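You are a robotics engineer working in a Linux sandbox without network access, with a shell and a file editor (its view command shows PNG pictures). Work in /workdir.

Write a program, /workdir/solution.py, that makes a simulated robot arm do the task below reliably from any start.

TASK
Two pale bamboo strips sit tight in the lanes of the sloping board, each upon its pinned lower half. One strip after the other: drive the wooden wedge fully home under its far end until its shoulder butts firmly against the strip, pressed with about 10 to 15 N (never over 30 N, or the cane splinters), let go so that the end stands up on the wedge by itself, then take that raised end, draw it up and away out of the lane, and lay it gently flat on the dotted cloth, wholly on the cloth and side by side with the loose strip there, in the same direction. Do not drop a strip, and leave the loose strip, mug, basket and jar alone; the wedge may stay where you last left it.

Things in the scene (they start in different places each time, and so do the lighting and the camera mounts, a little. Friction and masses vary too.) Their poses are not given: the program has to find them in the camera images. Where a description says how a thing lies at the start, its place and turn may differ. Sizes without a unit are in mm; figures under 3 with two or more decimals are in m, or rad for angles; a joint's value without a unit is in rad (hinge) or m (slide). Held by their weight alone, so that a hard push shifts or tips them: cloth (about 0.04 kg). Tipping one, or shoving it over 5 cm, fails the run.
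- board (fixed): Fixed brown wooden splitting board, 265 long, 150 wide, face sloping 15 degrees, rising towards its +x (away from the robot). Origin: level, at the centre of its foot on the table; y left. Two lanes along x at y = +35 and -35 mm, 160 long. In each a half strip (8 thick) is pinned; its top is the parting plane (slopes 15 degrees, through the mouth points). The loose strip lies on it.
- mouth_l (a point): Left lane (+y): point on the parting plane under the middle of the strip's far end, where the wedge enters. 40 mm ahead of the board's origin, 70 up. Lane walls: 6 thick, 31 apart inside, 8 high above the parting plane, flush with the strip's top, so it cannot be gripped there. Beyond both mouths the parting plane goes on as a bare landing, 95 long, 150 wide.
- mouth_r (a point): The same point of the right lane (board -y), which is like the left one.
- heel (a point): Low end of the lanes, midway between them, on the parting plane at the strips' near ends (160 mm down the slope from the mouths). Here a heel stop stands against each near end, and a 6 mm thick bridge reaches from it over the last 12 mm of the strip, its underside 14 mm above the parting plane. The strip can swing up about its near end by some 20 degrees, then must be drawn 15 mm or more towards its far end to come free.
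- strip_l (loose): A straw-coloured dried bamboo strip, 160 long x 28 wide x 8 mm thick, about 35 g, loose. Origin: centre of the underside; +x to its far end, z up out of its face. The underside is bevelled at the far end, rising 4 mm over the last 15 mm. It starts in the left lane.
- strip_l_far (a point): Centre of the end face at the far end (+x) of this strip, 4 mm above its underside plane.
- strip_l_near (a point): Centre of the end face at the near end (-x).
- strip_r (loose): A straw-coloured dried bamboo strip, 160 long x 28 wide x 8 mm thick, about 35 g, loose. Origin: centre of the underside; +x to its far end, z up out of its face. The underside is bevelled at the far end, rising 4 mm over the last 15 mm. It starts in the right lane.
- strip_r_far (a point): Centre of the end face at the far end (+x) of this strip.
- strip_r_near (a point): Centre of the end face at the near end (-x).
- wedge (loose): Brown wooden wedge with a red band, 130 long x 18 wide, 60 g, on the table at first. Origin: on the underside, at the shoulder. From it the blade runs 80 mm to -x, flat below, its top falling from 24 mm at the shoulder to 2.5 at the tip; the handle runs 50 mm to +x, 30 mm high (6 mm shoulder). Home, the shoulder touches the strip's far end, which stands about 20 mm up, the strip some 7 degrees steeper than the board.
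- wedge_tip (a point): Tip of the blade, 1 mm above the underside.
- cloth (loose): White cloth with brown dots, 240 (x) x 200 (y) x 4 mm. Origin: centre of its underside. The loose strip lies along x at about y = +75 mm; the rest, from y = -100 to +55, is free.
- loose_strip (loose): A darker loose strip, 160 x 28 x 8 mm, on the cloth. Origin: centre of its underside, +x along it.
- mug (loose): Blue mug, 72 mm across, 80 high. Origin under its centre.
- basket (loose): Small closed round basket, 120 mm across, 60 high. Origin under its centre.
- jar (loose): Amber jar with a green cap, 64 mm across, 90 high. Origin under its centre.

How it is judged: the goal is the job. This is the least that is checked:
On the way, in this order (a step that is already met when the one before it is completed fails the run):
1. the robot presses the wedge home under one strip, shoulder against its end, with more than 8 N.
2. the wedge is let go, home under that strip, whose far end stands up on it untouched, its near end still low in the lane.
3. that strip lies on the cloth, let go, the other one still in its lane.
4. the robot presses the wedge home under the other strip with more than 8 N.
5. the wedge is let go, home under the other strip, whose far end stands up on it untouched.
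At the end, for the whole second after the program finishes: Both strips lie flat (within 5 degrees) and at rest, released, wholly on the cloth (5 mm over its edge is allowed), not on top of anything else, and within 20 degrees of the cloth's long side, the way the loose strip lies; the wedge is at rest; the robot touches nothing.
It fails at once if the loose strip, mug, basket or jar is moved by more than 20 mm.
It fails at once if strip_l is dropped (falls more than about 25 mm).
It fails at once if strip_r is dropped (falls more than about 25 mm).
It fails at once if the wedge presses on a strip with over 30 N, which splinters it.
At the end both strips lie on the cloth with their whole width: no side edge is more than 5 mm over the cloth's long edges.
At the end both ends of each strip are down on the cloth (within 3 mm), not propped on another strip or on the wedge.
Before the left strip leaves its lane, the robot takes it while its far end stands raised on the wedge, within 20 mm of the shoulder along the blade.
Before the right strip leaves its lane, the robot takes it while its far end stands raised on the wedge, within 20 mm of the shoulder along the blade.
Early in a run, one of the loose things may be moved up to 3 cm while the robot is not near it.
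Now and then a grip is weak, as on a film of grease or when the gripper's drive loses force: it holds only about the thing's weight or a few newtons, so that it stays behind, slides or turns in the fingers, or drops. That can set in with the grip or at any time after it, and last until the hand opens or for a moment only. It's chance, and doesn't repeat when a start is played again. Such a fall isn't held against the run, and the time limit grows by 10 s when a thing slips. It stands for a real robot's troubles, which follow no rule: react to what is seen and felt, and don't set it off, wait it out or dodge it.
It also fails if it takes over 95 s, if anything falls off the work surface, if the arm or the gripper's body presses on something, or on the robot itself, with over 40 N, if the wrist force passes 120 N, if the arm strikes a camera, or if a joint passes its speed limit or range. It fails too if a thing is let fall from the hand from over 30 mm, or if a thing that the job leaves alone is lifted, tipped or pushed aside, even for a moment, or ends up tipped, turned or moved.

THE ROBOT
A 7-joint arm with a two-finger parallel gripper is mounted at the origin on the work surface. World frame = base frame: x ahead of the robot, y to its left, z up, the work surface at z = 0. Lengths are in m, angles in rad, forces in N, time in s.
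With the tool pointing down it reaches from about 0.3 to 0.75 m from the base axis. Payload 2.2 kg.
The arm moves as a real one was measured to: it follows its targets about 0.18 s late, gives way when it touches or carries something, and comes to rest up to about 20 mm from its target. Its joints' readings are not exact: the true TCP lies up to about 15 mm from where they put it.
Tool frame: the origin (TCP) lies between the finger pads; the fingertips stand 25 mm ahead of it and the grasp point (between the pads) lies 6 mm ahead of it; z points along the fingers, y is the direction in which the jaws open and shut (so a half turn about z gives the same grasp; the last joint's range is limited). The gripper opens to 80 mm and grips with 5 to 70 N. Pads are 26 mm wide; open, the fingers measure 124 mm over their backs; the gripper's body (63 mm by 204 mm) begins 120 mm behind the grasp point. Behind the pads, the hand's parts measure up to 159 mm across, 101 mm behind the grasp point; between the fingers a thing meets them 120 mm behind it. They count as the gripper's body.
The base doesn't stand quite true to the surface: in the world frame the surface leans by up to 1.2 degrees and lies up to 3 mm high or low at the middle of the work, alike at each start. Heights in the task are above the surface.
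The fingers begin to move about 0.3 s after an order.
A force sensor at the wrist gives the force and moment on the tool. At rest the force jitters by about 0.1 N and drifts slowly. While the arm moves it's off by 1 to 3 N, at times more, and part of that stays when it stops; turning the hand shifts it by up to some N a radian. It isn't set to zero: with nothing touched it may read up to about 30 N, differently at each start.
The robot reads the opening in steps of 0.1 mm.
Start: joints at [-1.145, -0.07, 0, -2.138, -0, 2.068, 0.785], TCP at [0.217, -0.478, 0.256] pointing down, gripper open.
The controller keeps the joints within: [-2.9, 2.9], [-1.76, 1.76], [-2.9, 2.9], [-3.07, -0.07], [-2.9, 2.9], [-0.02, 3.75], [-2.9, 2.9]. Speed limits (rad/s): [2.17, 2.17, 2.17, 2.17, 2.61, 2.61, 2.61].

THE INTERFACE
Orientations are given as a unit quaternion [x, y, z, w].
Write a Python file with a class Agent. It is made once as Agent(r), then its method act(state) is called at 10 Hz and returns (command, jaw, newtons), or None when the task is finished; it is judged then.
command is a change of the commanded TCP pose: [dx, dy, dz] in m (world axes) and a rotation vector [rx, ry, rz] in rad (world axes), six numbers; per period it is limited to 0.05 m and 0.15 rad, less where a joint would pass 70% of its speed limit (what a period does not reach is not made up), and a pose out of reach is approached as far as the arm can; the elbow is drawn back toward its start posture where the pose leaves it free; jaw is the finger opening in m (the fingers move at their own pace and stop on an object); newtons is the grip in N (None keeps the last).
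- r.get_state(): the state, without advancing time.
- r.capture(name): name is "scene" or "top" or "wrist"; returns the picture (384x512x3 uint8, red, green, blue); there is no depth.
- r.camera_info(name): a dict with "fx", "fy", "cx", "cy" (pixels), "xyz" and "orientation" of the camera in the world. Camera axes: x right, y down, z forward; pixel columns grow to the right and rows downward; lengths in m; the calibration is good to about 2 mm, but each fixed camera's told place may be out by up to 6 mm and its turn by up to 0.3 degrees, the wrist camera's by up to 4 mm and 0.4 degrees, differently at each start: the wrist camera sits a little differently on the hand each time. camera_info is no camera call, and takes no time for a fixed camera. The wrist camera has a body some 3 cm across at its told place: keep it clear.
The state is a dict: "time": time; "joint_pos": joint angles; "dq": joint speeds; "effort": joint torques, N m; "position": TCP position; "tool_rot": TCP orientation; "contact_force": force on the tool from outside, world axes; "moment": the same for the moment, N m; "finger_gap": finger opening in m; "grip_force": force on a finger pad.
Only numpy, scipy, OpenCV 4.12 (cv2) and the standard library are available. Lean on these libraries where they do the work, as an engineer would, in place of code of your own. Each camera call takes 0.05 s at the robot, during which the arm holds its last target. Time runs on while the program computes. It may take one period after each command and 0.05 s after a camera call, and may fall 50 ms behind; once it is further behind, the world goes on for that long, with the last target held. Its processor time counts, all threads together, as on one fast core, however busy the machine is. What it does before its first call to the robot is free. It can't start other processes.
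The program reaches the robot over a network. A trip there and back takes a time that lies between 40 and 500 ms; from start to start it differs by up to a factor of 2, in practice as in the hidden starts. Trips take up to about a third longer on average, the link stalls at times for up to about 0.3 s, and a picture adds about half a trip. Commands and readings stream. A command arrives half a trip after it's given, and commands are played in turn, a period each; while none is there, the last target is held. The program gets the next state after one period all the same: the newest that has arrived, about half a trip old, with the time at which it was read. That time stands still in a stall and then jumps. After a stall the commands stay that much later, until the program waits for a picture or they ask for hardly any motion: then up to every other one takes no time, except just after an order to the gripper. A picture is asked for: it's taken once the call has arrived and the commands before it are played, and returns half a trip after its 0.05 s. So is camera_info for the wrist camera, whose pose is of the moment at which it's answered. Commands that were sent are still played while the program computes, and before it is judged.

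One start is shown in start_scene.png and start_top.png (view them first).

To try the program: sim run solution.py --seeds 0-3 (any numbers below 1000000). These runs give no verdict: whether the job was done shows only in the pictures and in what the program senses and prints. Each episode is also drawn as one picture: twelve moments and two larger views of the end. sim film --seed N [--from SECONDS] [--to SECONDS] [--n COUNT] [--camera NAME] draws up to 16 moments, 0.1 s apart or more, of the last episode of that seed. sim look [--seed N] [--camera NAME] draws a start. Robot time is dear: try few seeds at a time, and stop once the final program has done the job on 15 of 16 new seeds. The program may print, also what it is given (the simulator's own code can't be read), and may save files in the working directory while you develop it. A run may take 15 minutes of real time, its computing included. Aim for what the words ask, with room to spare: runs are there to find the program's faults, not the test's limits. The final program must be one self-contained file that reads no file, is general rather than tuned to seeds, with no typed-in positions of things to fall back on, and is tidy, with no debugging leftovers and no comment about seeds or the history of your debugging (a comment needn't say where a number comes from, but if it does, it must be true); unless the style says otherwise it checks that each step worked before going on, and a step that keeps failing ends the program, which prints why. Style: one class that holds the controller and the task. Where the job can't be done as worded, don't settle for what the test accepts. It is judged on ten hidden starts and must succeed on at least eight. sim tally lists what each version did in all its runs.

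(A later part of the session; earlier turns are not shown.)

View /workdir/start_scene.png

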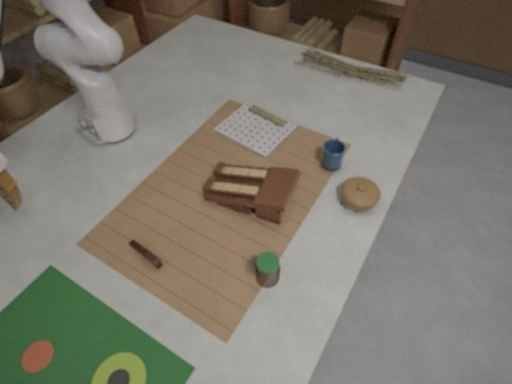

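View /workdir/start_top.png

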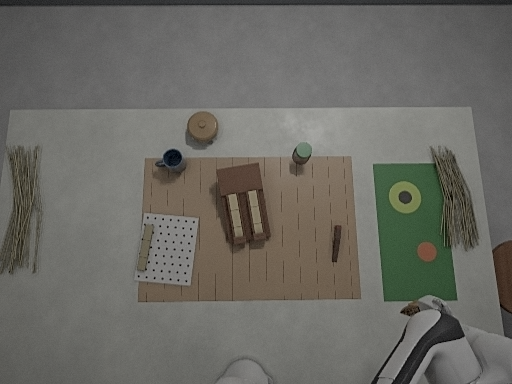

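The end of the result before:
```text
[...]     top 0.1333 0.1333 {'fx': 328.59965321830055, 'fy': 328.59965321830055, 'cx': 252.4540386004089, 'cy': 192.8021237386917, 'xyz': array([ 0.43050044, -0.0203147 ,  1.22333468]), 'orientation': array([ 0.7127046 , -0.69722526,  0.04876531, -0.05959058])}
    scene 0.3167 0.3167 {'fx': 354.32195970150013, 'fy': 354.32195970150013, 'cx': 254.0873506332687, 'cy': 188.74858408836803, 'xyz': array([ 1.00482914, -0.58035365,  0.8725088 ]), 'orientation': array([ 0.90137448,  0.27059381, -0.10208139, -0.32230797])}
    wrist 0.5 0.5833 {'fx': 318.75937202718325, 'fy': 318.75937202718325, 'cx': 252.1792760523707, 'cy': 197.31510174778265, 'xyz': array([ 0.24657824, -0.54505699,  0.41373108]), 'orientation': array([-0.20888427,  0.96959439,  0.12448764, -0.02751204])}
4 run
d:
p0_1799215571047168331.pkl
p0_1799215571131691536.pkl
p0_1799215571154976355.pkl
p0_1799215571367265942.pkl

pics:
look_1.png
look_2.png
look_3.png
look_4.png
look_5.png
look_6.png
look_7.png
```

```bash
cd /workdir; cat > a0.py <<'E'
import pickle,glob,numpy as np,cv2
from scipy.spatial.transform import Rotation as R
np.set_printoptions(precision=4,suppress=True)
rows=[]
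for f in sorted(glob.glob('d/p0_*')):
    d=pickle.load(open(f,'rb')); st=d['st']; ci=d['wrist'][1]
    Rt=R.from_quat(st['tool_rot']); print(d['top'][1]['xyz'],Rt.inv().apply(ci['xyz']-st['position'])); print((Rt.inv()*R.from_quat(ci['orientation'])).as_matrix())
    row=[]
    for c in ['top','scene']:
        im,ci=d[c]
        X,Y=np.meshgrid(np.arange(.95,.15,-.002),np.arange(.55,-.55,-.002),indexing='ij')
        P=(np.stack([X,Y,0*X],-1)-ci['xyz'])@R.from_quat(ci['orientation']).as_matrix()
        row.append(cv2.remap(im,(P[...,0]/P[...,2]*ci['fx']+ci['cx']).astype('f'),(P[...,1]/P[...,2]*ci['fy']+ci['cy']).astype('f'),cv2.INTER_CUBIC))
    rows.append(np.vstack(row))
print(Rt.as_matrix())
cv2.imwrite('m.png',np.hstack(rows[:3])[...,::-1])
E
python3 a0.py
```

View /workdir/m.png

```text
[ 0.406  -0.0204  1.2174] [ 0.074   0.0006 -0.159 ]
[[-0.0012 -0.9681 -0.2505]
 [ 1.     -0.0015  0.001 ]
 [-0.0013 -0.2505  0.9681]]
[ 0.4305 -0.0203  1.2233] [ 0.074   0.0006 -0.159 ]
[[-0.0012 -0.9681 -0.2505]
 [ 1.     -0.0015  0.001 ]
 [-0.0013 -0.2505  0.9681]]
[ 0.4232 -0.0309  1.1961] [ 0.074   0.0006 -0.159 ]
[[-0.0012 -0.9681 -0.2505]
 [ 1.     -0.0015  0.001 ]
 [-0.0013 -0.2505  0.9681]]
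[ 0.4175 -0.0035  1.2227] [ 0.074   0.0006 -0.159 ]
[[-0.0012 -0.9681 -0.2505]
 [ 1.     -0.0015  0.001 ]
 [-0.0013 -0.2505  0.9681]]
[[ 0.413  -0.9107 -0.001 ]
 [-0.9107 -0.413   0.0023]
 [-0.0025  0.     -1.    ]]
```

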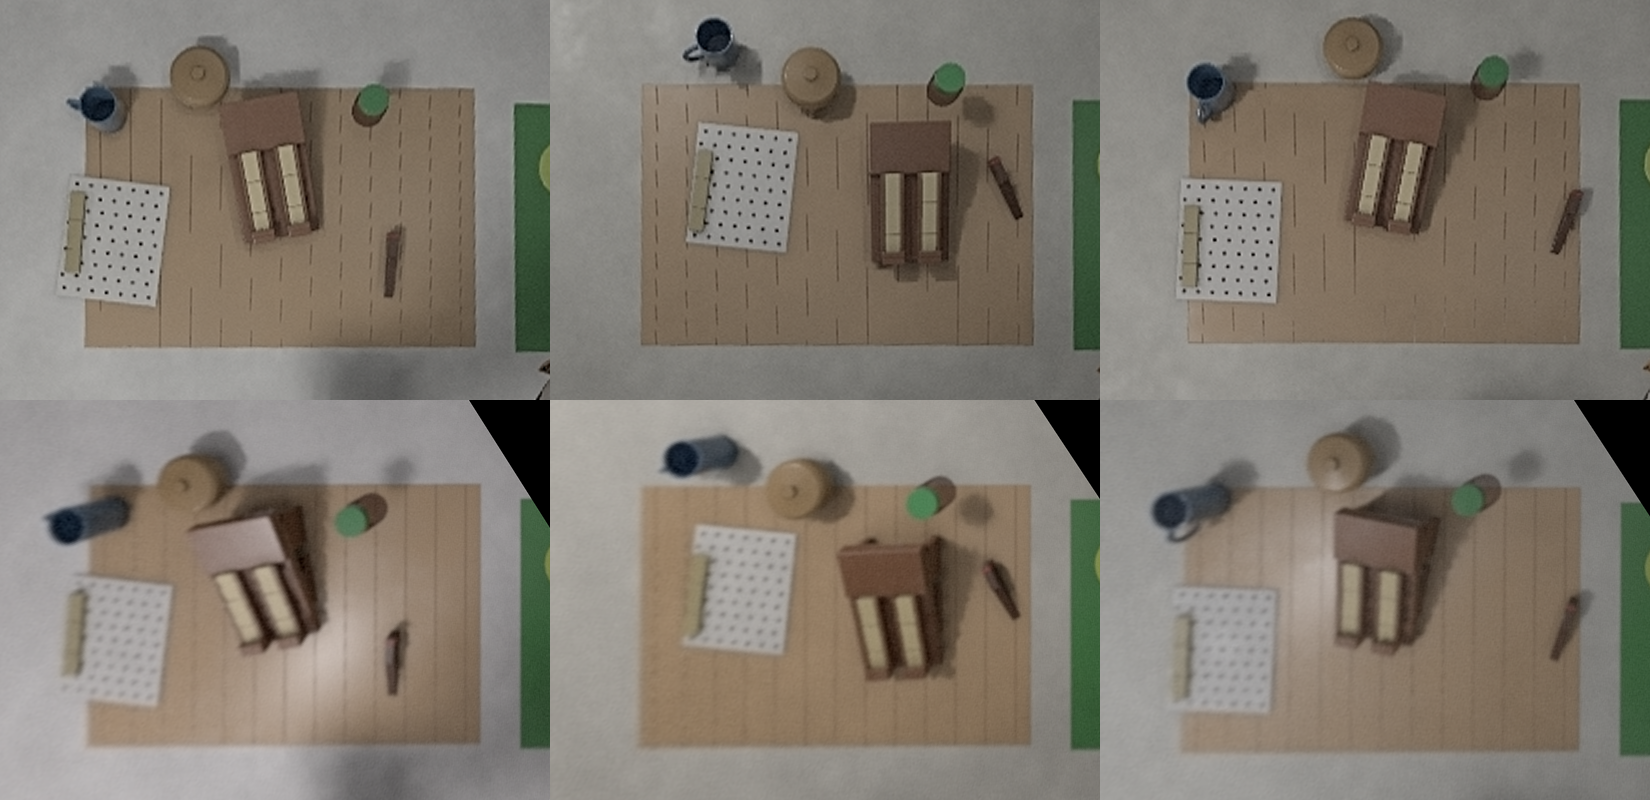

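```bash
cd /workdir; cat > coarse.py <<'E'
import numpy as np,cv2
from scipy.spatial.transform import Rotation as R
def ortho(im,ci,z,res=.003):
    X,Y=np.meshgrid(np.arange(.15,.95,res),np.arange(-.6,.6,res))
    P=(np.stack([X,Y,0*X+z],-1)-ci['xyz'])@R.from_quat(ci['orientation']).as_matrix()
    return cv2.remap(im,(P[...,0]/P[...,2]*ci['fx']+ci['cx']).astype('f'),(P[...,1]/P[...,2]*ci['fy']+ci['cy']).astype('f'),cv2.INTER_LINEAR),X,Y
def match(f,ci,z,rects,half,angs,res=.003):
    o,X,Y=ortho(f,ci,z,res); n=int(half/res); best=(-1,)
    u,v=np.meshgrid(np.arange(-n,n+1)*res,np.arange(-n,n+1)*res)
    for a in angs:
        x=u*np.cos(a)+v*np.sin(a); y=-u*np.sin(a)+v*np.cos(a); t=np.zeros_like(x,'f')
        for x0,x1,y0,y1,val in rects:
            w=np.clip(np.minimum(np.minimum(x-x0,x1-x),np.minimum(y-y0,y1-y))/res+.5,0,1); t=(t*(1-w)+w*val).astype('f')
        _,m,_,(c,r)=cv2.minMaxLoc(cv2.matchTemplate(o,t,cv2.TM_CCOEFF_NORMED))
        if m>best[0]: best=(m,X[r+n,c+n],Y[r+n,c+n],a)
    return np.array(best)
def find(im,ci):
    L=np.log(im.astype('f')+8); g=L[...,1].copy()
    b=match(g,ci,.06,[(-.125,.135,-.075,.075,-1),(-.105,.04,.021,.049,.7),(-.105,.04,-.049,-.021,.7)],.17,np.radians(np.arange(-40,41,2)))
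    w=match(g,ci,.015,[(-.065,.065,-.011,.011,-1)],.075,np.radians(np.arange(-60,61,3)))
    c=match(cv2.medianBlur(L[...,2]-L[...,0],5),ci,.004,[(-.12,.12,-.1,.1,1),(-.08,.08,.061,.089,0)],.15,np.radians(np.arange(-40,41,2)))
    return b,w,c
if __name__=='__main__':
    import pickle,glob,time
    np.set_printoptions(precision=3,suppress=True)
    for f in sorted(glob.glob('d/p0_*')):
        t=time.time();print(find(*pickle.load(open(f,'rb'))['top']),time.time()-t)
E
python3 coarse.py
(sed '/^if __name__/,$d' coarse.py; cat <<'E'
import pickle,time
def down(yaw,p=0): return R.from_euler('ZYX',[yaw,-p,np.pi])
class Agent:
    def __init__(s,r):
        s.r=r; s.g=s.run(); s.log=[]; s.pics=[]; s.jaw=.08; s.N=30
    def act(s,st):
        s.st=st
        c=next(s.g,None)
        if c is None: pickle.dump((s.log,s.pics),open('d/p1_%d.pkl'%time.time_ns(),'wb'))
        return c
    def step(s,p,q):
        c=np.r_[p-s.p,(q*s.q.inv()).as_rotvec()]; s.p=p; s.q=q
        s.log.append((s.st,p,q.as_quat(),s.jaw)); yield c,s.jaw,s.N
    def move(s,p,q,T,w=0):
        p0,q0=s.p,s.q; rv=(q*q0.inv()).as_rotvec(); n=int(T*10)
        for i in range(1,n+1):
            a=i/n; a=a*a*(3-2*a); yield from s.step(p0+a*(p-p0),R.from_rotvec(a*rv)*q0)
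        yield from s.wait(w)
    def wait(s,w):
        for i in range(int(w*10)): yield from s.step(s.p,s.q)
    def pic(s,c='wrist'):
        im=s.r.capture(c); ci=s.r.camera_info(c); s.pics.append((c,im,ci,s.r.get_state())); return im,ci
    def run(s):
        s.p=s.st['position'].copy(); s.q=R.from_quat(s.st['tool_rot'])
        b,w,c=find(*s.pic('top')); s.pic(); print(b,w,c)
        d=lambda a:np.array([np.cos(a),np.sin(a),0])
        yield from s.move(np.r_[w[1:3],.11]-.03*d(w[3]),down(w[3]),2,1.5); s.pic()
        yield from s.move(np.r_[w[1:3],.08]+.04*d(w[3]),down(w[3]),1,1); s.pic()
        yield from s.move(s.p+[0,0,.1],s.q,.8)
        yield from s.move(np.r_[b[1:3],.17]-.05*d(b[3]),down(b[3],.26),1.5,1.5); s.pic(); s.pic('top'); s.pic('scene')
        yield from s.move(np.r_[b[1:3],.15]+.02*d(b[3]),s.q,1,1); s.pic()
        for k in range(3):
            for sg in (1,-1):
                p0=s.p
                for i in range(1,16): yield from s.step(p0+np.eye(3)[k]*sg*.001*i,s.q)
                yield from s.wait(.6); s.pic()
        s.jaw=.02
        yield from s.move(np.r_[b[1:3],.135]+.08*d(b[3]),s.q,1,1); s.pic()
        f0=s.st['contact_force'].copy()
        for i in range(50):
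            if np.linalg.norm(s.st['contact_force']-f0)>12: break
            yield from s.step(s.p+s.q.apply([0,0,.0012]),s.q)
        yield from s.wait(.8); s.pic()
        yield from s.move(s.p+[0,0,.08],s.q,1); s.jaw=.028
        yield from s.move(np.r_[c[1:3],.12]+.06*d(c[3]),down(c[3]),2,1); s.pic()
E
) > p1.py; sim run p1.py --seeds 0-1
```

```text
(array([0.703, 0.6  , 0.009, 0.175]), array([ 0.886,  0.423, -0.228, -0.052]), array([ 0.587,  0.468,  0.324, -0.105])) 0.23715472221374512
(array([ 0.726,  0.552, -0.165,  0.   ]), array([ 0.838,  0.573, -0.357,  0.419]), array([ 0.93 ,  0.576,  0.168, -0.105])) 0.21393871307373047
(array([ 0.676,  0.615, -0.036, -0.209]), array([ 0.85 ,  0.504, -0.378, -0.367]), array([ 0.674,  0.468,  0.291, -0.035])) 0.2077488899230957
(array([ 0.699,  0.567, -0.114, -0.175]), array([ 0.762,  0.546, -0.366,  0.105]), array([ 0.959,  0.477,  0.171, -0.14 ])) 0.21192622184753418
seed 0: ran (40.73 s, 0.21 s of it while the program computed)
  peaks (forces smoothed over 0.04 s; joint_speed as a share of its limit): {'wrist_N': 14.63, 'joint_speed': 0.38}
  printed:
    [ 0.67620468  0.615      -0.036      -0.20943951] [ 0.85005051  0.504      -0.378      -0.36651914] [ 0.6742993   0.468       0.291      -0.03490659]
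seed 1: ran (39.14 s, 0.2 s of it while the program computed)
  peaks (forces smoothed over 0.04 s; joint_speed as a share of its limit): {'wrist_N': 12.96, 'joint_speed': 0.25}
  printed:
    [0.70296252 0.6        0.009      0.17453293] [ 0.88600117  0.423      -0.228      -0.05235988] [ 0.58749819  0.468       0.324      -0.10471976]
seed 0 drawn, picture: /workdir/pics/film_6_0.png
seed 1 drawn, picture: /workdir/pics/film_6_1.png
2 run
```

```bash
cd /workdir; cat > a1.py <<'E'
import pickle,glob,numpy as np,cv2
from scipy.spatial.transform import Rotation as R
np.set_printoptions(precision=1,suppress=True,linewidth=200)
fs=sorted(glob.glob('d/p1_*'))
log,pics=pickle.load(open(fs[0],'rb'))
ims=[cv2.resize(pics[i][1],None,fx=1.3,fy=1.3,interpolation=cv2.INTER_CUBIC) for i in (2,3,4,7,-3,-2,-1,5,6)]
cv2.imwrite('m.png',np.vstack([np.hstack(ims[i:i+3]) for i in (0,3,6)])[...,::-1])
for i,(st,p,q,j) in enumerate(log):
  if i%2==0 or 255<i<320: print('%.2f'%st['time'],p*1e3,(st['position']-p)*1e3,np.degrees((R.from_quat(st['tool_rot'])*R.from_quat(q).inv()).as_rotvec()),st['contact_force'],'%.1f'%(st['finger_gap']*1e3))
E
python3 a1.py
```

View /workdir/m.png

```text
0.00 [ 217.7 -475.3  253.9] [-1.3 -1.8  1.1] [ 0.   0.  -0.5] [ 0.7 -5.  -2.2] 80.5
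0.71 [ 227.1 -461.9  246.1] [-10.7 -15.2   8.8] [ 0.   0.  -3.8] [ 0.5 -5.1 -2.2] 80.5
0.91 [ 244.  -437.9  232.3] [-25.3 -35.3  19.7] [ 0.3  0.2 -9.3] [ 0.3 -4.5 -1.9] 80.2
1.11 [ 266.2 -406.5  214.1] [-34.1 -53.5  26. ] [  0.7   0.5 -13.4] [ 0.  -5.  -2.4] 80.0
1.31 [ 291.5 -370.5  193.3] [-38.5 -65.2  29.3] [  0.8   0.9 -16. ] [ 0.4 -4.6 -1.1] 80.0
1.47 [ 317.9 -333.   171.6] [-46.1 -77.   36.2] [  0.6   1.1 -18.9] [ 1.3 -4.3 -2.8] 80.0
1.71 [ 343.3 -297.1  150.8] [-40.5 -67.8  32.1] [  0.3   1.2 -16.9] [ 0.5 -5.  -2.6] 80.0
1.90 [ 365.4 -265.6  132.6] [-38.1 -61.8  30.2] [  0.1   1.1 -15.9] [ 1.7 -4.3 -1.7] 80.0
2.10 [ 382.3 -241.7  118.8] [-33.  -48.4  27.4] [ -0.2   0.9 -13.1] [ 1.2 -3.9 -2.4] 80.0
2.31 [ 391.8 -228.2  111.1] [-22.8 -29.5  20.2] [-0.4  0.7 -8.8] [ 1.7 -3.9 -1.8] 80.0
2.51 [ 393.  -226.4  110. ] [-9.7 -9.6  8.6] [-0.2  0.6 -4. ] [ 0.9 -3.1 -2.3] 80.0
2.70 [ 393.  -226.4  110. ] [-2.8  0.5  1.8] [ 0.   0.6 -1.6] [ 1.1 -4.  -2.2] 80.0
2.91 [ 393.  -226.4  110. ] [-1.8  2.3  0.7] [ 0.1  0.6 -1. ] [ 0.7 -4.1 -2.3] 80.0
3.11 [ 393.  -226.4  110. ] [-1.9  1.9  0.7] [ 0.1  0.5 -1. ] [ 0.7 -4.1 -2.2] 80.0
3.31 [ 393.  -226.4  110. ] [-1.9  2.   0.8] [ 0.1  0.5 -1. ] [ 0.8 -4.  -2.3] 80.0
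3.51 [ 393.  -226.4  110. ] [-1.8  2.1  0.8] [ 0.1  0.5 -1. ] [ 0.7 -3.9 -2.2] 80.0
3.71 [ 393.  -226.4  110. ] [-1.7  2.2  0.9] [ 0.2  0.5 -1. ] [ 0.9 -3.9 -2.4] 80.0
3.90 [ 393.  -226.4  110. ] [-1.6  2.3  0.9] [ 0.2  0.4 -1. ] [ 0.7 -3.9 -2.3] 80.0
4.31 [ 400.3 -226.8  106.9] [-8.8  2.8  4.1] [ 0.2  0.4 -1. ] [ 0.8 -3.9 -2.4] 80.0
4.51 [ 417.6 -227.7   99.4] [-25.5   3.9  11.4] [ 0.2  0.3 -1. ] [ 0.7 -4.3 -2.2] 80.0
4.71 [ 438.3 -228.8   90.6] [-40.3   6.9  16.7] [ 0.2  0.  -0.4] [ 0.9 -4.7 -2.5] 80.0
4.91 [ 455.7 -229.7   83.1] [-41.    8.6  17.4] [ 0.4 -0.3  0.4] [ 0.5 -4.4 -2.3] 80.0
5.11 [ 462.9 -230.1   80. ] [-28.1   8.1  11.3] [ 0.7 -0.3  0.7] [ 1.2 -4.  -1.8] 80.0
5.31 [ 462.9 -230.1   80. ] [-12.3   7.3   2.8] [ 0.9 -0.1  0.7] [ 1.1 -4.1 -2.2] 80.0
5.51 [ 462.9 -230.1   80. ] [-6.3  6.1 -1.1] [ 1.  -0.   0.7] [ 1.1 -4.4 -2.2] 80.0
5.71 [ 462.9 -230.1   80. ] [-5.8  5.  -1. ] [ 0.9 -0.1  0.7] [ 0.6 -4.3 -2.2] 80.0
5.90 [ 462.9 -230.1   80. ] [-5.8  4.8 -1. ] [ 0.8 -0.   0.7] [ 0.7 -4.3 -2. ] 80.0
6.11 [ 462.9 -230.1   80. ] [-5.8  4.7 -1. ] [ 0.8 -0.   0.7] [ 0.6 -4.2 -1.9] 80.0
6.53 [ 462.9 -230.1   95.6] [ -5.9   4.5 -16.7] [0.7 0.  0.7] [ 0.6 -4.3 -2.1] 80.0
6.72 [ 462.9 -230.1  130. ] [ -4.5   3.7 -49.9] [ 0.6 -0.1  0.7] [ 0.4 -4.5 -2.3] 80.0
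6.92 [ 462.9 -230.1  164.4] [  0.5   0.8 -71.2] [ 0.4 -0.3  0.7] [ 0.7 -3.9 -3.4] 80.0
7.12 [ 462.9 -230.1  180. ] [  2.4  -1.3 -52.9] [ 0.1 -0.2  0.8] [ 0.4 -3.2 -1.6] 80.0
7.32 [ 467.2 -218.9  179.5] [ -2.2 -13.2 -16.2] [-0.3  0.3  0.2] [ 0.6 -4.8 -0.8] 80.0
7.52 [ 478.3 -189.7  178.2] [-13.2 -40.9  -1.9] [-0.7  1.9 -1.3] [ 0.5 -4.7 -1.1] 80.0
7.72 [ 493.9 -149.   176.5] [-22.3 -67.   -0.7] [-0.5  4.4 -2.4] [ 1.  -5.3 -1.6] 80.0
7.92 [ 511.2 -103.4  174.5] [-23.8 -79.6  -2.1] [-0.3  5.6 -3. ] [ 0.7 -5.3 -1.6] 80.0
8.12 [528.  -59.4 172.6] [-22.4 -78.2  -2.8] [-0.4  5.7 -3. ] [ 1.7 -4.2 -2.2] 80.0
8.32 [541.6 -23.6 171. ] [-19.2 -66.5  -2.6] [-0.4  5.  -2.4] [ 0.5 -3.4 -2.1] 80.0
8.53 [549.6  -2.6 170.1] [-13.3 -45.1  -2.6] [-0.5  3.6 -1.2] [ 0.7 -3.6 -2.6] 80.0
8.72 [550.8   0.3 170. ] [ -5.5 -16.8  -1.4] [-0.5  1.7  0.4] [ 1.  -3.5 -2.5] 80.0
8.93 [550.8   0.3 170. ] [-1.9 -2.2 -0.4] [-0.5  0.7  1.2] [ 0.4 -3.6 -2.2] 80.0
9.12 [550.8   0.3 170. ] [-1.5 -1.1 -0.3] [-0.5  0.6  1.3] [ 0.6 -4.2 -2.1] 80.0
9.32 [550.8   0.3 170. ] [-1.5 -2.  -0.3] [-0.5  0.6  1.2] [ 0.7 -4.  -2.1] 80.0
9.53 [550.8   0.3 170. ] [-1.5 -1.8 -0.2] [-0.5  0.6  1.2] [ 0.8 -4.2 -2. ] 80.0
9.72 [550.8   0.3 170. ] [-1.5 -1.7 -0.2] [-0.5  0.6  1.2] [ 1.  -4.2 -1.9] 80.0
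9.93 [550.8   0.3 170. ] [-1.5 -1.6 -0.1] [-0.4  0.6  1.2] [ 0.7 -4.  -1.9] 80.0
10.12 [550.8   0.3 170. ] [-1.5 -1.6 -0.1] [-0.4  0.6  1.2] [ 0.7 -4.1 -2. ] 80.0
10.80 [557.9   1.6 167.9] [-8.7 -2.8  2. ] [-0.4  0.6  1.2] [ 0.9 -4.2 -1.9] 80.0
11.00 [575.    4.6 163. ] [-25.4  -5.6   6.9] [-0.4  0.5  1.2] [ 0.9 -4.4 -1.8] 80.0
11.20 [595.4   8.2 157. ] [-42.1  -6.7   9.8] [-0.2  0.3  1.1] [ 0.1 -4.3 -1.7] 80.0
11.40 [612.5  11.2 152.1] [-44.2  -4.7  10.4] [0.2 0.2 0.9] [ 0.8 -4.4 -2.3] 80.0
11.60 [619.7  12.5 150. ] [-31.3  -2.    6.2] [0.4 0.2 0.9] [ 0.3 -3.9 -2.2] 80.0
11.80 [619.7  12.5 150. ] [-14.9   0.6  -0.1] [0.5 0.2 0.9] [ 1.1 -4.  -2.2] 80.0
11.99 [619.7  12.5 150. ] [-8.2  1.4 -3.2] [0.5 0.3 0.9] [ 1.4 -4.6 -2.2] 80.0
12.20 [619.7  12.5 150. ] [-7.   1.1 -2.8] [0.5 0.2 0.9] [ 1.  -4.2 -2.1] 80.0
12.40 [619.7  12.5 150. ] [-6.9  1.1 -2.7] [0.5 0.2 0.9] [ 0.8 -4.4 -1.8] 80.0
12.60 [619.7  12.5 150. ] [-6.9  1.  -2.8] [0.4 0.2 0.9] [ 0.8 -4.3 -1.6] 80.0
13.00 [621.7  12.5 150. ] [-8.9  0.8 -2.8] [0.4 0.2 0.9] [ 0.7 -4.3 -1.7] 80.0
13.20 [623.7  12.5 150. ] [-10.5   0.7  -2.4] [0.4 0.1 0.9] [ 0.5 -4.3 -1.6] 80.0
13.40 [625.7  12.5 150. ] [-10.9   0.7  -1.5] [ 0.3 -0.   0.9] [ 0.9 -4.3 -1.7] 80.0
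13.60 [627.7  12.5 150. ] [-10.8   0.7  -1.5] [ 0.3 -0.1  0.9] [ 0.9 -4.2 -1.9] 80.0
13.80 [629.7  12.5 150. ] [-10.6   0.6  -1.7] [ 0.3 -0.2  0.9] [ 1.1 -4.1 -2.4] 80.0
14.00 [631.7  12.5 150. ] [-10.2   0.6  -1.7] [ 0.3 -0.2  0.9] [ 0.9 -4.1 -2.2] 80.0
14.20 [633.7  12.5 150. ] [-9.9  0.6 -1.7] [ 0.3 -0.3  0.9] [ 1.1 -3.9 -1.8] 80.0
14.40 [634.7  12.5 150. ] [-8.6  0.6 -1.8] [ 0.3 -0.4  0.9] [ 0.4 -4.1 -1.9] 80.0
14.60 [634.7  12.5 150. ] [-6.4  0.6 -1.8] [ 0.3 -0.5  0.9] [ 1.  -3.8 -2.3] 80.0
14.79 [634.7  12.5 150. ] [-5.4  0.6 -2. ] [ 0.3 -0.5  0.9] [ 0.9 -4.1 -2. ] 80.0
15.00 [633.7  12.5 150. ] [-4.3  0.5 -2.1] [ 0.2 -0.5  0.9] [ 0.9 -4.  -2.1] 80.0
15.41 [631.7  12.5 150. ] [-2.3  0.5 -2.1] [ 0.2 -0.5  0.9] [ 0.8 -4.1 -2.1] 80.0
15.60 [629.7  12.5 150. ] [-0.3  0.4 -2.1] [ 0.2 -0.5  0.9] [ 0.8 -4.2 -2.1] 80.0
15.81 [627.7  12.5 150. ] [ 1.7  0.4 -2.1] [ 0.2 -0.5  0.9] [ 0.8 -3.9 -2.1] 80.0
16.01 [625.7  12.5 150. ] [ 3.7  0.4 -2.1] [ 0.2 -0.5  0.9] [ 0.6 -4.2 -2.1] 80.0
16.21 [623.7  12.5 150. ] [ 5.7  0.3 -2.1] [ 0.2 -0.5  0.9] [ 0.5 -4.2 -2.1] 80.0
16.41 [621.7  12.5 150. ] [ 7.4  0.3 -2.4] [ 0.2 -0.5  0.9] [ 0.6 -4.3 -1.9] 80.0
16.60 [619.7  12.5 150. ] [ 8.2  0.3 -3.6] [ 0.2 -0.3  0.9] [ 0.7 -4.1 -2. ] 80.0
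16.81 [619.7  12.5 150. ] [ 6.8  0.3 -5. ] [ 0.1 -0.2  0.9] [ 0.5 -4.2 -1.9] 80.0
17.01 [619.7  12.5 150. ] [ 5.8  0.2 -6. ] [ 0.1 -0.1  0.9] [ 0.6 -4.3 -2. ] 80.0
17.21 [619.7  12.5 150. ] [ 5.8  0.2 -6.1] [ 0.1 -0.1  0.9] [ 0.6 -4.  -1.8] 80.0
17.60 [619.7  14.5 150. ] [ 5.8 -1.8 -6.1] [ 0.1 -0.1  0.9] [ 0.7 -4.2 -1.8] 80.0
17.81 [619.7  16.5 150. ] [ 5.7 -3.3 -6.1] [ 0.1 -0.1  0.9] [ 0.7 -4.1 -1.7] 80.0
18.01 [619.7  18.5 150. ] [ 5.7 -3.2 -6.1] [ 0.1 -0.   1. ] [ 0.6 -4.  -2. ] 80.0
18.21 [619.7  20.5 150. ] [ 5.6 -2.9 -6.1] [ 0.2 -0.   1.1] [ 0.8 -4.4 -1.9] 80.0
18.41 [619.7  22.5 150. ] [ 5.6 -2.8 -6.1] [ 0.2 -0.   1. ] [ 1.  -4.6 -1.8] 80.0
18.61 [619.7  24.5 150. ] [ 5.5 -2.6 -6.1] [ 0.3 -0.   1. ] [ 0.9 -4.1 -2.1] 80.0
18.80 [619.7  26.5 150. ] [ 5.4 -2.5 -6.1] [ 0.3 -0.   1. ] [ 1.1 -4.4 -2.2] 80.0
19.00 [619.7  27.5 150. ] [ 5.3 -1.3 -6.1] [0.4 0.  1. ] [ 1.  -4.6 -2.1] 80.0
19.21 [619.7  27.5 150. ] [ 5.2  0.9 -6.1] [0.5 0.  1. ] [ 0.8 -4.5 -2. ] 80.0
19.41 [619.7  27.5 150. ] [ 5.2  1.6 -6.1] [0.5 0.  1. ] [ 1.2 -4.4 -2.1] 80.0
19.60 [619.7  26.5 150. ] [ 5.2  2.2 -6.1] [0.4 0.  0.9] [ 1.1 -4.6 -2. ] 80.0
20.01 [619.7  24.5 150. ] [ 5.2  4.1 -6.1] [0.4 0.  0.9] [ 0.9 -4.4 -2.1] 80.0
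20.22 [619.7  22.5 150. ] [ 5.3  4.8 -6.1] [0.4 0.  0.8] [ 0.6 -4.1 -2. ] 80.0
20.42 [619.7  20.5 150. ] [ 5.4  4.9 -6.1] [0.4 0.  0.7] [ 1.  -4.  -2.5] 80.0
20.62 [619.7  18.5 150. ] [ 5.4  5.2 -6.2] [0.3 0.  0.5] [ 0.9 -4.6 -2.1] 80.0
20.82 [619.7  16.5 150. ] [ 5.5  5.5 -6.2] [0.3 0.  0.4] [ 0.8 -4.7 -1.8] 80.0
21.02 [619.7  14.5 150. ] [ 5.5  5.8 -6.2] [0.3 0.  0.2] [ 1.  -4.4 -1.9] 80.0
21.21 [619.7  12.5 150. ] [ 5.6  6.3 -6.2] [0.3 0.  0.1] [ 1.1 -4.4 -2.2] 80.0
21.41 [619.7  12.5 150. ] [ 5.6  4.6 -6.2] [ 0.2  0.  -0.1] [ 0.9 -4.2 -1.9] 80.0
21.62 [619.7  12.5 150. ] [ 5.7  3.3 -6.2] [ 0.2  0.  -0.2] [ 0.9 -4.1 -1.8] 80.0
21.81 [619.7  12.5 150. ] [ 5.7  3.3 -6.2] [ 0.2  0.  -0.2] [ 1.  -4.2 -1.7] 80.0
22.22 [619.7  12.5 152. ] [ 5.7  3.3 -8.2] [ 0.2  0.  -0.2] [ 0.9 -4.  -1.8] 80.0
22.41 [619.7  12.5 154. ] [  5.7   3.3 -10.1] [ 0.2  0.  -0.2] [ 0.9 -4.1 -1.9] 80.0
22.62 [619.7  12.5 156. ] [  6.1   3.3 -10.6] [ 0.2 -0.1 -0.2] [ 0.8 -3.9 -1.7] 80.0
22.82 [619.7  12.5 158. ] [  6.8   3.3 -10.3] [ 0.2 -0.3 -0.2] [ 1.1 -4.2 -1.8] 80.0
23.02 [619.7  12.5 160. ] [  7.4   3.3 -10.2] [ 0.2 -0.5 -0.2] [ 0.9 -3.7 -1.8] 80.0
23.22 [619.7  12.5 162. ] [  7.4   3.3 -10.4] [ 0.2 -0.6 -0.2] [ 1.3 -4.1 -1.9] 80.0
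23.42 [619.7  12.5 164. ] [  7.1   3.4 -10.5] [ 0.2 -0.6 -0.2] [ 1.  -4.1 -1.9] 80.0
23.62 [619.7  12.5 165. ] [ 6.8  3.4 -9.5] [ 0.2 -0.6 -0.1] [ 1.  -4.  -1.9] 80.0
23.81 [619.7  12.5 165. ] [ 6.5  3.4 -7.7] [ 0.2 -0.6 -0.1] [ 1.  -4.4 -2. ] 80.0
24.02 [619.7  12.5 165. ] [ 6.5  3.4 -6.8] [ 0.2 -0.6 -0.1] [ 1.1 -4.  -2.2] 80.0
24.22 [619.7  12.5 164. ] [ 6.4  3.4 -5.9] [ 0.2 -0.6 -0.1] [ 1.  -4.  -2.2] 80.0
24.61 [619.7  12.5 162. ] [ 6.4  3.3 -3.9] [ 0.2 -0.6 -0.1] [ 1.1 -4.2 -2.1] 80.0
24.81 [619.7  12.5 160. ] [ 6.4  3.3 -1.9] [ 0.2 -0.6 -0.1] [ 1.2 -4.1 -2.1] 80.0
25.01 [619.7  12.5 158. ] [ 5.9  3.3 -0.4] [ 0.2 -0.5 -0.1] [ 1.4 -4.3 -2.2] 80.0
25.21 [619.7  12.5 156. ] [4.6 3.3 0.3] [ 0.2 -0.4 -0.1] [ 1.1 -4.  -1.6] 80.0
25.41 [619.7  12.5 154. ] [3.4 3.3 1. ] [ 0.2 -0.2 -0.1] [ 1.  -4.1 -2. ] 80.0
25.61 [619.7  12.5 152. ] [2.2 3.3 1.8] [ 0.2 -0.1 -0.1] [ 1.1 -4.  -1.9] 80.0
25.81 [619.7  12.5 150. ] [1.1 3.3 2.6] [ 0.2  0.1 -0.1] [ 1.  -3.9 -2. ] 80.0
26.00 [619.7  12.5 150. ] [0.  3.2 1.5] [ 0.2  0.2 -0.1] [ 1.1 -4.1 -1.8] 80.0
26.21 [619.7  12.5 150. ] [-0.6  3.2  0. ] [ 0.2  0.3 -0.1] [ 1.1 -4.  -2.3] 80.0
26.41 [619.7  12.5 150. ] [-0.7  3.2 -0.2] [ 0.2  0.4 -0.1] [ 1.  -4.2 -2.2] 80.0
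26.80 [625.8  13.6 148.4] [-6.9  2.2  1.3] [ 0.2  0.4 -0.1] [ 0.9 -4.3 -2.1] 80.0
27.01 [640.5  16.1 144.7] [-21.6  -0.4   4.8] [ 0.2  0.4 -0.1] [ 0.9 -4.1 -2.2] 80.0
27.21 [658.   19.2 140.3] [-39.3  -3.5   8. ] [ 0.2  0.5 -0.1] [ 0.8 -4.5 -2.2] 70.0
27.40 [672.6  21.8 136.6] [-47.5  -6.    9.4] [ 0.2  0.4 -0.1] [ 0.5 -3.8 -2. ] 51.0
27.61 [678.8  22.9 135. ] [-36.   -5.5   6.9] [ 0.3 -0.  -0.1] [ 1.1 -3.9 -1.3] 30.1
27.80 [678.8  22.9 135. ] [-19.   -2.5   1.6] [ 0.4 -0.4  0.2] [ 0.7 -4.4 -1.9] 20.3
28.01 [678.8  22.9 135. ] [-7.1 -0.5 -2.6] [ 0.4 -0.6  0.3] [ 1.5 -4.3 -1.7] 20.0
28.21 [678.8  22.9 135. ] [-4.2 -0.3 -3.3] [ 0.4 -0.7  0.3] [ 1.3 -4.1 -2.1] 20.0
28.41 [678.8  22.9 135. ] [-3.8 -0.3 -2.8] [ 0.4 -0.7  0.3] [ 1.3 -4.4 -2.2] 20.0
28.51 [678.8  22.9 135. ] [-3.8 -0.3 -2.8] [ 0.4 -0.7  0.3] [ 1.2 -4.5 -2. ] 20.0
28.61 [678.8  22.9 135. ] [-3.8 -0.3 -2.8] [ 0.4 -0.7  0.3] [ 1.2 -4.5 -2. ] 20.0
28.71 [679.1  22.9 133.8] [-4.1 -0.3 -1.6] [ 0.4 -0.7  0.3] [ 1.1 -4.4 -2.2] 20.0
29.01 [679.4  23.  132.7] [-4.4 -0.4 -0.5] [ 0.4 -0.7  0.3] [ 1.2 -4.3 -2.1] 20.0
29.12 [679.7  23.1 131.5] [-4.7 -0.4  0.7] [ 0.4 -0.7  0.3] [ 1.2 -4.3 -2.1] 20.0
29.22 [680.   23.1 130.4] [-5.  -0.5  1.7] [ 0.4 -0.7  0.3] [ 1.  -4.3 -2. ] 20.0
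29.32 [680.3  23.2 129.2] [-5.5 -0.5  2.2] [ 0.4 -0.6  0.3] [ 0.8 -4.4 -2. ] 20.0
29.42 [680.6  23.2 128. ] [-6.1 -0.6  2.2] [ 0.4 -0.6  0.3] [ 0.9 -4.2 -2.1] 20.0
29.51 [680.9  23.3 126.9] [-6.6 -0.6  2.2] [ 0.4 -0.5  0.3] [ 1.  -4.  -1.8] 20.0
29.62 [681.2  23.3 125.7] [-7.  -0.7  2. ] [ 0.4 -0.4  0.3] [ 1.1 -4.3 -1.9] 20.0
29.72 [681.5  23.4 124.6] [-7.2 -0.7  1.9] [ 0.4 -0.3  0.3] [ 1.  -4.3 -1.8] 20.0
29.82 [681.8  23.4 123.4] [-7.5 -0.8  1.9] [ 0.4 -0.2  0.3] [ 0.7 -4.3 -2.2] 20.0
29.92 [682.1  23.5 122.2] [-7.7 -0.9  1.9] [ 0.4 -0.1  0.3] [ 0.9 -4.5 -1.9] 20.0
30.02 [682.4  23.5 121.1] [-8.  -0.9  2. ] [ 0.4 -0.   0.3] [ 0.8 -4.2 -2. ] 20.0
30.11 [682.7  23.6 119.9] [-8.2 -1.   2.1] [0.4 0.  0.3] [ 0.4 -4.3 -1.6] 20.0
30.22 [683.   23.6 118.8] [-8.5 -1.   2. ] [0.4 0.1 0.3] [ 0.9 -3.8 -2.1] 20.0
30.32 [683.3  23.7 117.6] [-8.7 -1.1  2. ] [0.4 0.2 0.3] [ 0.7 -3.9 -2.1] 20.0
30.42 [683.6  23.7 116.4] [-9.  -1.1  2. ] [0.4 0.3 0.3] [ 1.2 -3.7 -2.1] 20.0
30.52 [683.9  23.8 115.3] [-9.2 -1.2  2. ] [0.4 0.3 0.3] [ 1.2 -3.8 -2. ] 20.0
30.62 [684.3  23.9 114.1] [-9.5 -1.2  2.1] [0.4 0.4 0.3] [ 1.1 -4.1 -1.7] 20.0
30.72 [684.6  23.9 113. ] [-9.7 -1.3  2.1] [0.4 0.5 0.3] [ 0.9 -3.7 -1.9] 20.0
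30.82 [684.9  24.  111.8] [-9.9 -1.3  2.1] [0.4 0.6 0.3] [ 1.  -4.3 -1.9] 20.0
30.92 [685.2  24.  110.6] [-10.1  -1.3   2.1] [0.4 0.6 0.3] [ 1.3 -4.3 -2. ] 20.0
31.02 [685.5  24.1 109.5] [-10.1  -1.4   2.2] [0.4 0.6 0.3] [ 1.  -4.4 -2.1] 20.0
31.12 [685.8  24.1 108.3] [-10.1  -1.4   2.2] [0.4 0.6 0.4] [ 0.9 -4.1 -2.1] 20.0
31.22 [686.1  24.2 107.2] [-10.1  -1.4   2.7] [0.4 0.6 0.4] [-1.2 -4.2  0.9] 20.0
31.31 [686.4  24.2 106. ] [-10.4  -1.4   3.9] [0.4 0.6 0.4] [-1.4 -4.4  0.5] 20.0
31.42 [686.7  24.3 104.8] [-10.7  -1.5   5. ] [0.4 0.6 0.4] [-1.3 -4.4  0.9] 20.0
31.51 [687.   24.3 103.7] [-11.   -1.5   6.1] [0.4 0.6 0.4] [-1.6 -4.5  1.3] 20.0
31.62 [687.3  24.4 102.5] [-11.4  -1.6   7.2] [0.4 0.6 0.4] [-1.6 -4.4  1.9] 20.0
31.72 [687.6  24.4 101.4] [-11.6  -1.6   8.3] [0.4 0.6 0.4] [-2.  -4.6  2.5] 20.0
31.82 [687.9  24.5 100.2] [-11.9  -1.7   9.4] [0.3 0.6 0.4] [-2.4 -4.5  3.2] 20.0
31.92 [688.2  24.6  99.1] [-12.2  -1.7  10.5] [0.3 0.6 0.4] [-2.7 -4.4  3.8] 20.0
32.02 [688.5  24.6  97.9] [-12.5  -1.8  11.6] [0.3 0.6 0.4] [-3.1 -4.4  4.4] 20.0
32.12 [688.8  24.7  96.7] [-12.8  -1.8  12.7] [0.3 0.6 0.4] [-3.4 -4.5  5. ] 20.0
32.22 [689.1  24.7  95.6] [-13.1  -1.9  13.8] [0.3 0.6 0.4] [-3.9 -4.6  5.8] 20.0
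32.31 [689.4  24.8  94.4] [-13.4  -1.9  14.9] [0.3 0.6 0.4] [-4.2 -4.6  6.4] 20.0
32.42 [689.7  24.8  93.3] [-13.7  -1.9  16. ] [0.3 0.6 0.4] [-4.7 -4.6  7.2] 20.0
32.51 [690.   24.9  92.1] [-14.   -2.   17.1] [0.3 0.6 0.4] [-5.  -4.7  7.9] 20.0
32.62 [690.   24.9  92.1] [-14.   -2.   17.1] [0.3 0.6 0.4] [-5.6 -4.7  8.4] 20.0
32.72 [690.   24.9  92.1] [-13.9  -2.   17. ] [0.3 0.6 0.4] [-5.9 -4.7  9.2] 20.0
32.82 [690.   24.9  92.1] [-13.9  -2.   17. ] [0.3 0.6 0.4] [-5.9 -4.7  9.5] 20.0
32.91 [690.   24.9  92.1] [-13.9  -2.   17. ] [0.3 0.6 0.4] [-6.  -4.8  9.4] 20.0
33.02 [690.   24.9  92.1] [-13.9  -2.   17. ] [0.3 0.6 0.4] [-6.  -4.9  9.5] 20.0
33.11 [690.   24.9  92.1] [-13.9  -2.   17. ] [0.3 0.6 0.4] [-6.  -4.8  9.5] 20.0
33.22 [690.   24.9  92.1] [-13.9  -2.   17. ] [0.3 0.6 0.4] [-6.1 -4.8  9.5] 20.0
33.32 [690.   24.9  92.1] [-13.9  -2.   17. ] [0.3 0.6 0.4] [-6.  -4.8  9.3] 20.0
33.42 [690.   24.9  94.3] [-13.9  -2.   14.8] [0.3 0.6 0.4] [-6.1 -4.8  9.4] 20.0
33.71 [690.   24.9 100.4] [-13.9  -2.    8.7] [0.3 0.6 0.5] [-6.1 -4.7  9.4] 20.0
33.81 [690.   24.9 109.4] [-13.9  -2.   -0.2] [0.3 0.6 0.5] [-6.2 -4.9  9. ] 20.0
33.91 [690.   24.9 120.3] [-13.8  -2.  -11. ] [0.3 0.6 0.5] [-7.2 -4.9  8.4] 20.0
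34.01 [690.   24.9 132.1] [-13.6  -2.  -22.6] [0.3 0.5 0.5] [-8.  -5.1  6.5] 20.0
34.10 [690.   24.9 143.9] [-13.3  -2.  -34. ] [0.2 0.6 0.5] [-4.8 -4.7  1.5] 20.0
34.20 [690.   24.9 154.8] [ -9.6  -1.6 -41.1] [0.3 0.1 0.6] [ 0.2 -4.5 -2.4] 20.0
34.30 [690.   24.9 163.8] [ -4.   -1.  -43.5] [ 0.3 -0.4  0.6] [ 0.7 -4.6 -2.2] 20.0
34.41 [690.   24.9 169.9] [ -0.   -0.5 -40.5] [ 0.3 -0.6  0.7] [ 0.4 -4.  -2.7] 20.0
34.51 [690.   24.9 172.1] [  1.7  -0.  -32.5] [ 0.4 -0.6  0.8] [ 1.4 -3.8 -2.2] 20.0
34.61 [688.8  27.  171.7] [  3.4  -1.7 -21.4] [ 0.4 -0.8  0.9] [ 0.8 -4.2 -1.5] 20.0
34.71 [685.5  33.1 170.6] [  6.7  -7.5 -11.2] [ 0.5 -1.1  1.3] [ 0.7 -4.8 -1.8] 20.0
34.81 [680.2  42.7 168.9] [ 11.6 -17.   -4. ] [ 0.5 -1.7  1.8] [ 0.9 -4.2 -1.5] 20.0
34.90 [673.1  55.3 166.7] [ 18.  -29.3  -0.2] [ 0.5 -2.3  2.4] [ 1.2 -4.9 -1.7] 20.0
35.01 [664.7  70.6 164. ] [ 25.2 -41.4   1.8] [ 0.5 -2.7  2.9] [ 0.4 -5.7 -1.5] 21.2
35.11 [655.   88.1 160.8] [ 32.7 -51.3   3.8] [ 0.6 -3.2  3.4] [ 1.1 -5.1 -1.4] 26.9
35.20 [644.3 107.4 157.4] [ 40.1 -59.5   5.1] [ 0.6 -3.6  3.9] [ 0.9 -5.4 -2.2] 27.8
35.41 [621.  149.4 149.9] [ 48.5 -66.5   4.7] [ 0.7 -4.1  4.6] [ 1.9 -3.3 -1.9] 28.0
35.60 [596.7 193.2 142.2] [ 52.  -71.3   5.7] [ 0.8 -4.3  5. ] [ 0.9 -4.8 -1.5] 28.0
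35.81 [573.4 235.2 134.7] [ 48.9 -67.4   5.9] [ 0.9 -4.1  4.9] [ 1.6 -3.9 -1.5] 28.0
36.00 [553.  272.  128.1] [ 43.8 -62.    5.8] [ 1.  -3.7  4.7] [ 0.2 -4.4 -1.9] 28.0
36.21 [537.5 299.9 123.2] [ 31.7 -48.6   6.5] [ 1.  -3.   3.9] [ 0.9 -4.2 -2.9] 28.0
36.41 [528.8 315.6 120.4] [ 16.9 -33.    4.8] [ 0.8 -2.2  3. ] [ 1.5 -4.9 -1.8] 28.0
36.61 [527.7 317.7 120. ] [  1.9 -13.8  -0.4] [ 0.5 -1.2  1.9] [ 0.1 -3.8 -1.9] 28.0
36.81 [527.7 317.7 120. ] [-3.6 -3.6 -3.1] [ 0.3 -0.7  1.3] [ 0.6 -4.  -2.4] 28.0
37.01 [527.7 317.7 120. ] [-3.3 -2.6 -3.4] [ 0.2 -0.7  1.2] [ 0.9 -4.7 -1.8] 28.0
37.21 [527.7 317.7 120. ] [-3.  -2.9 -3.2] [ 0.2 -0.7  1.2] [ 1.1 -4.6 -2. ] 28.0
37.41 [527.7 317.7 120. ] [-2.5 -3.6 -3.2] [ 0.2 -0.7  1.1] [ 1.2 -4.2 -2. ] 28.0
```

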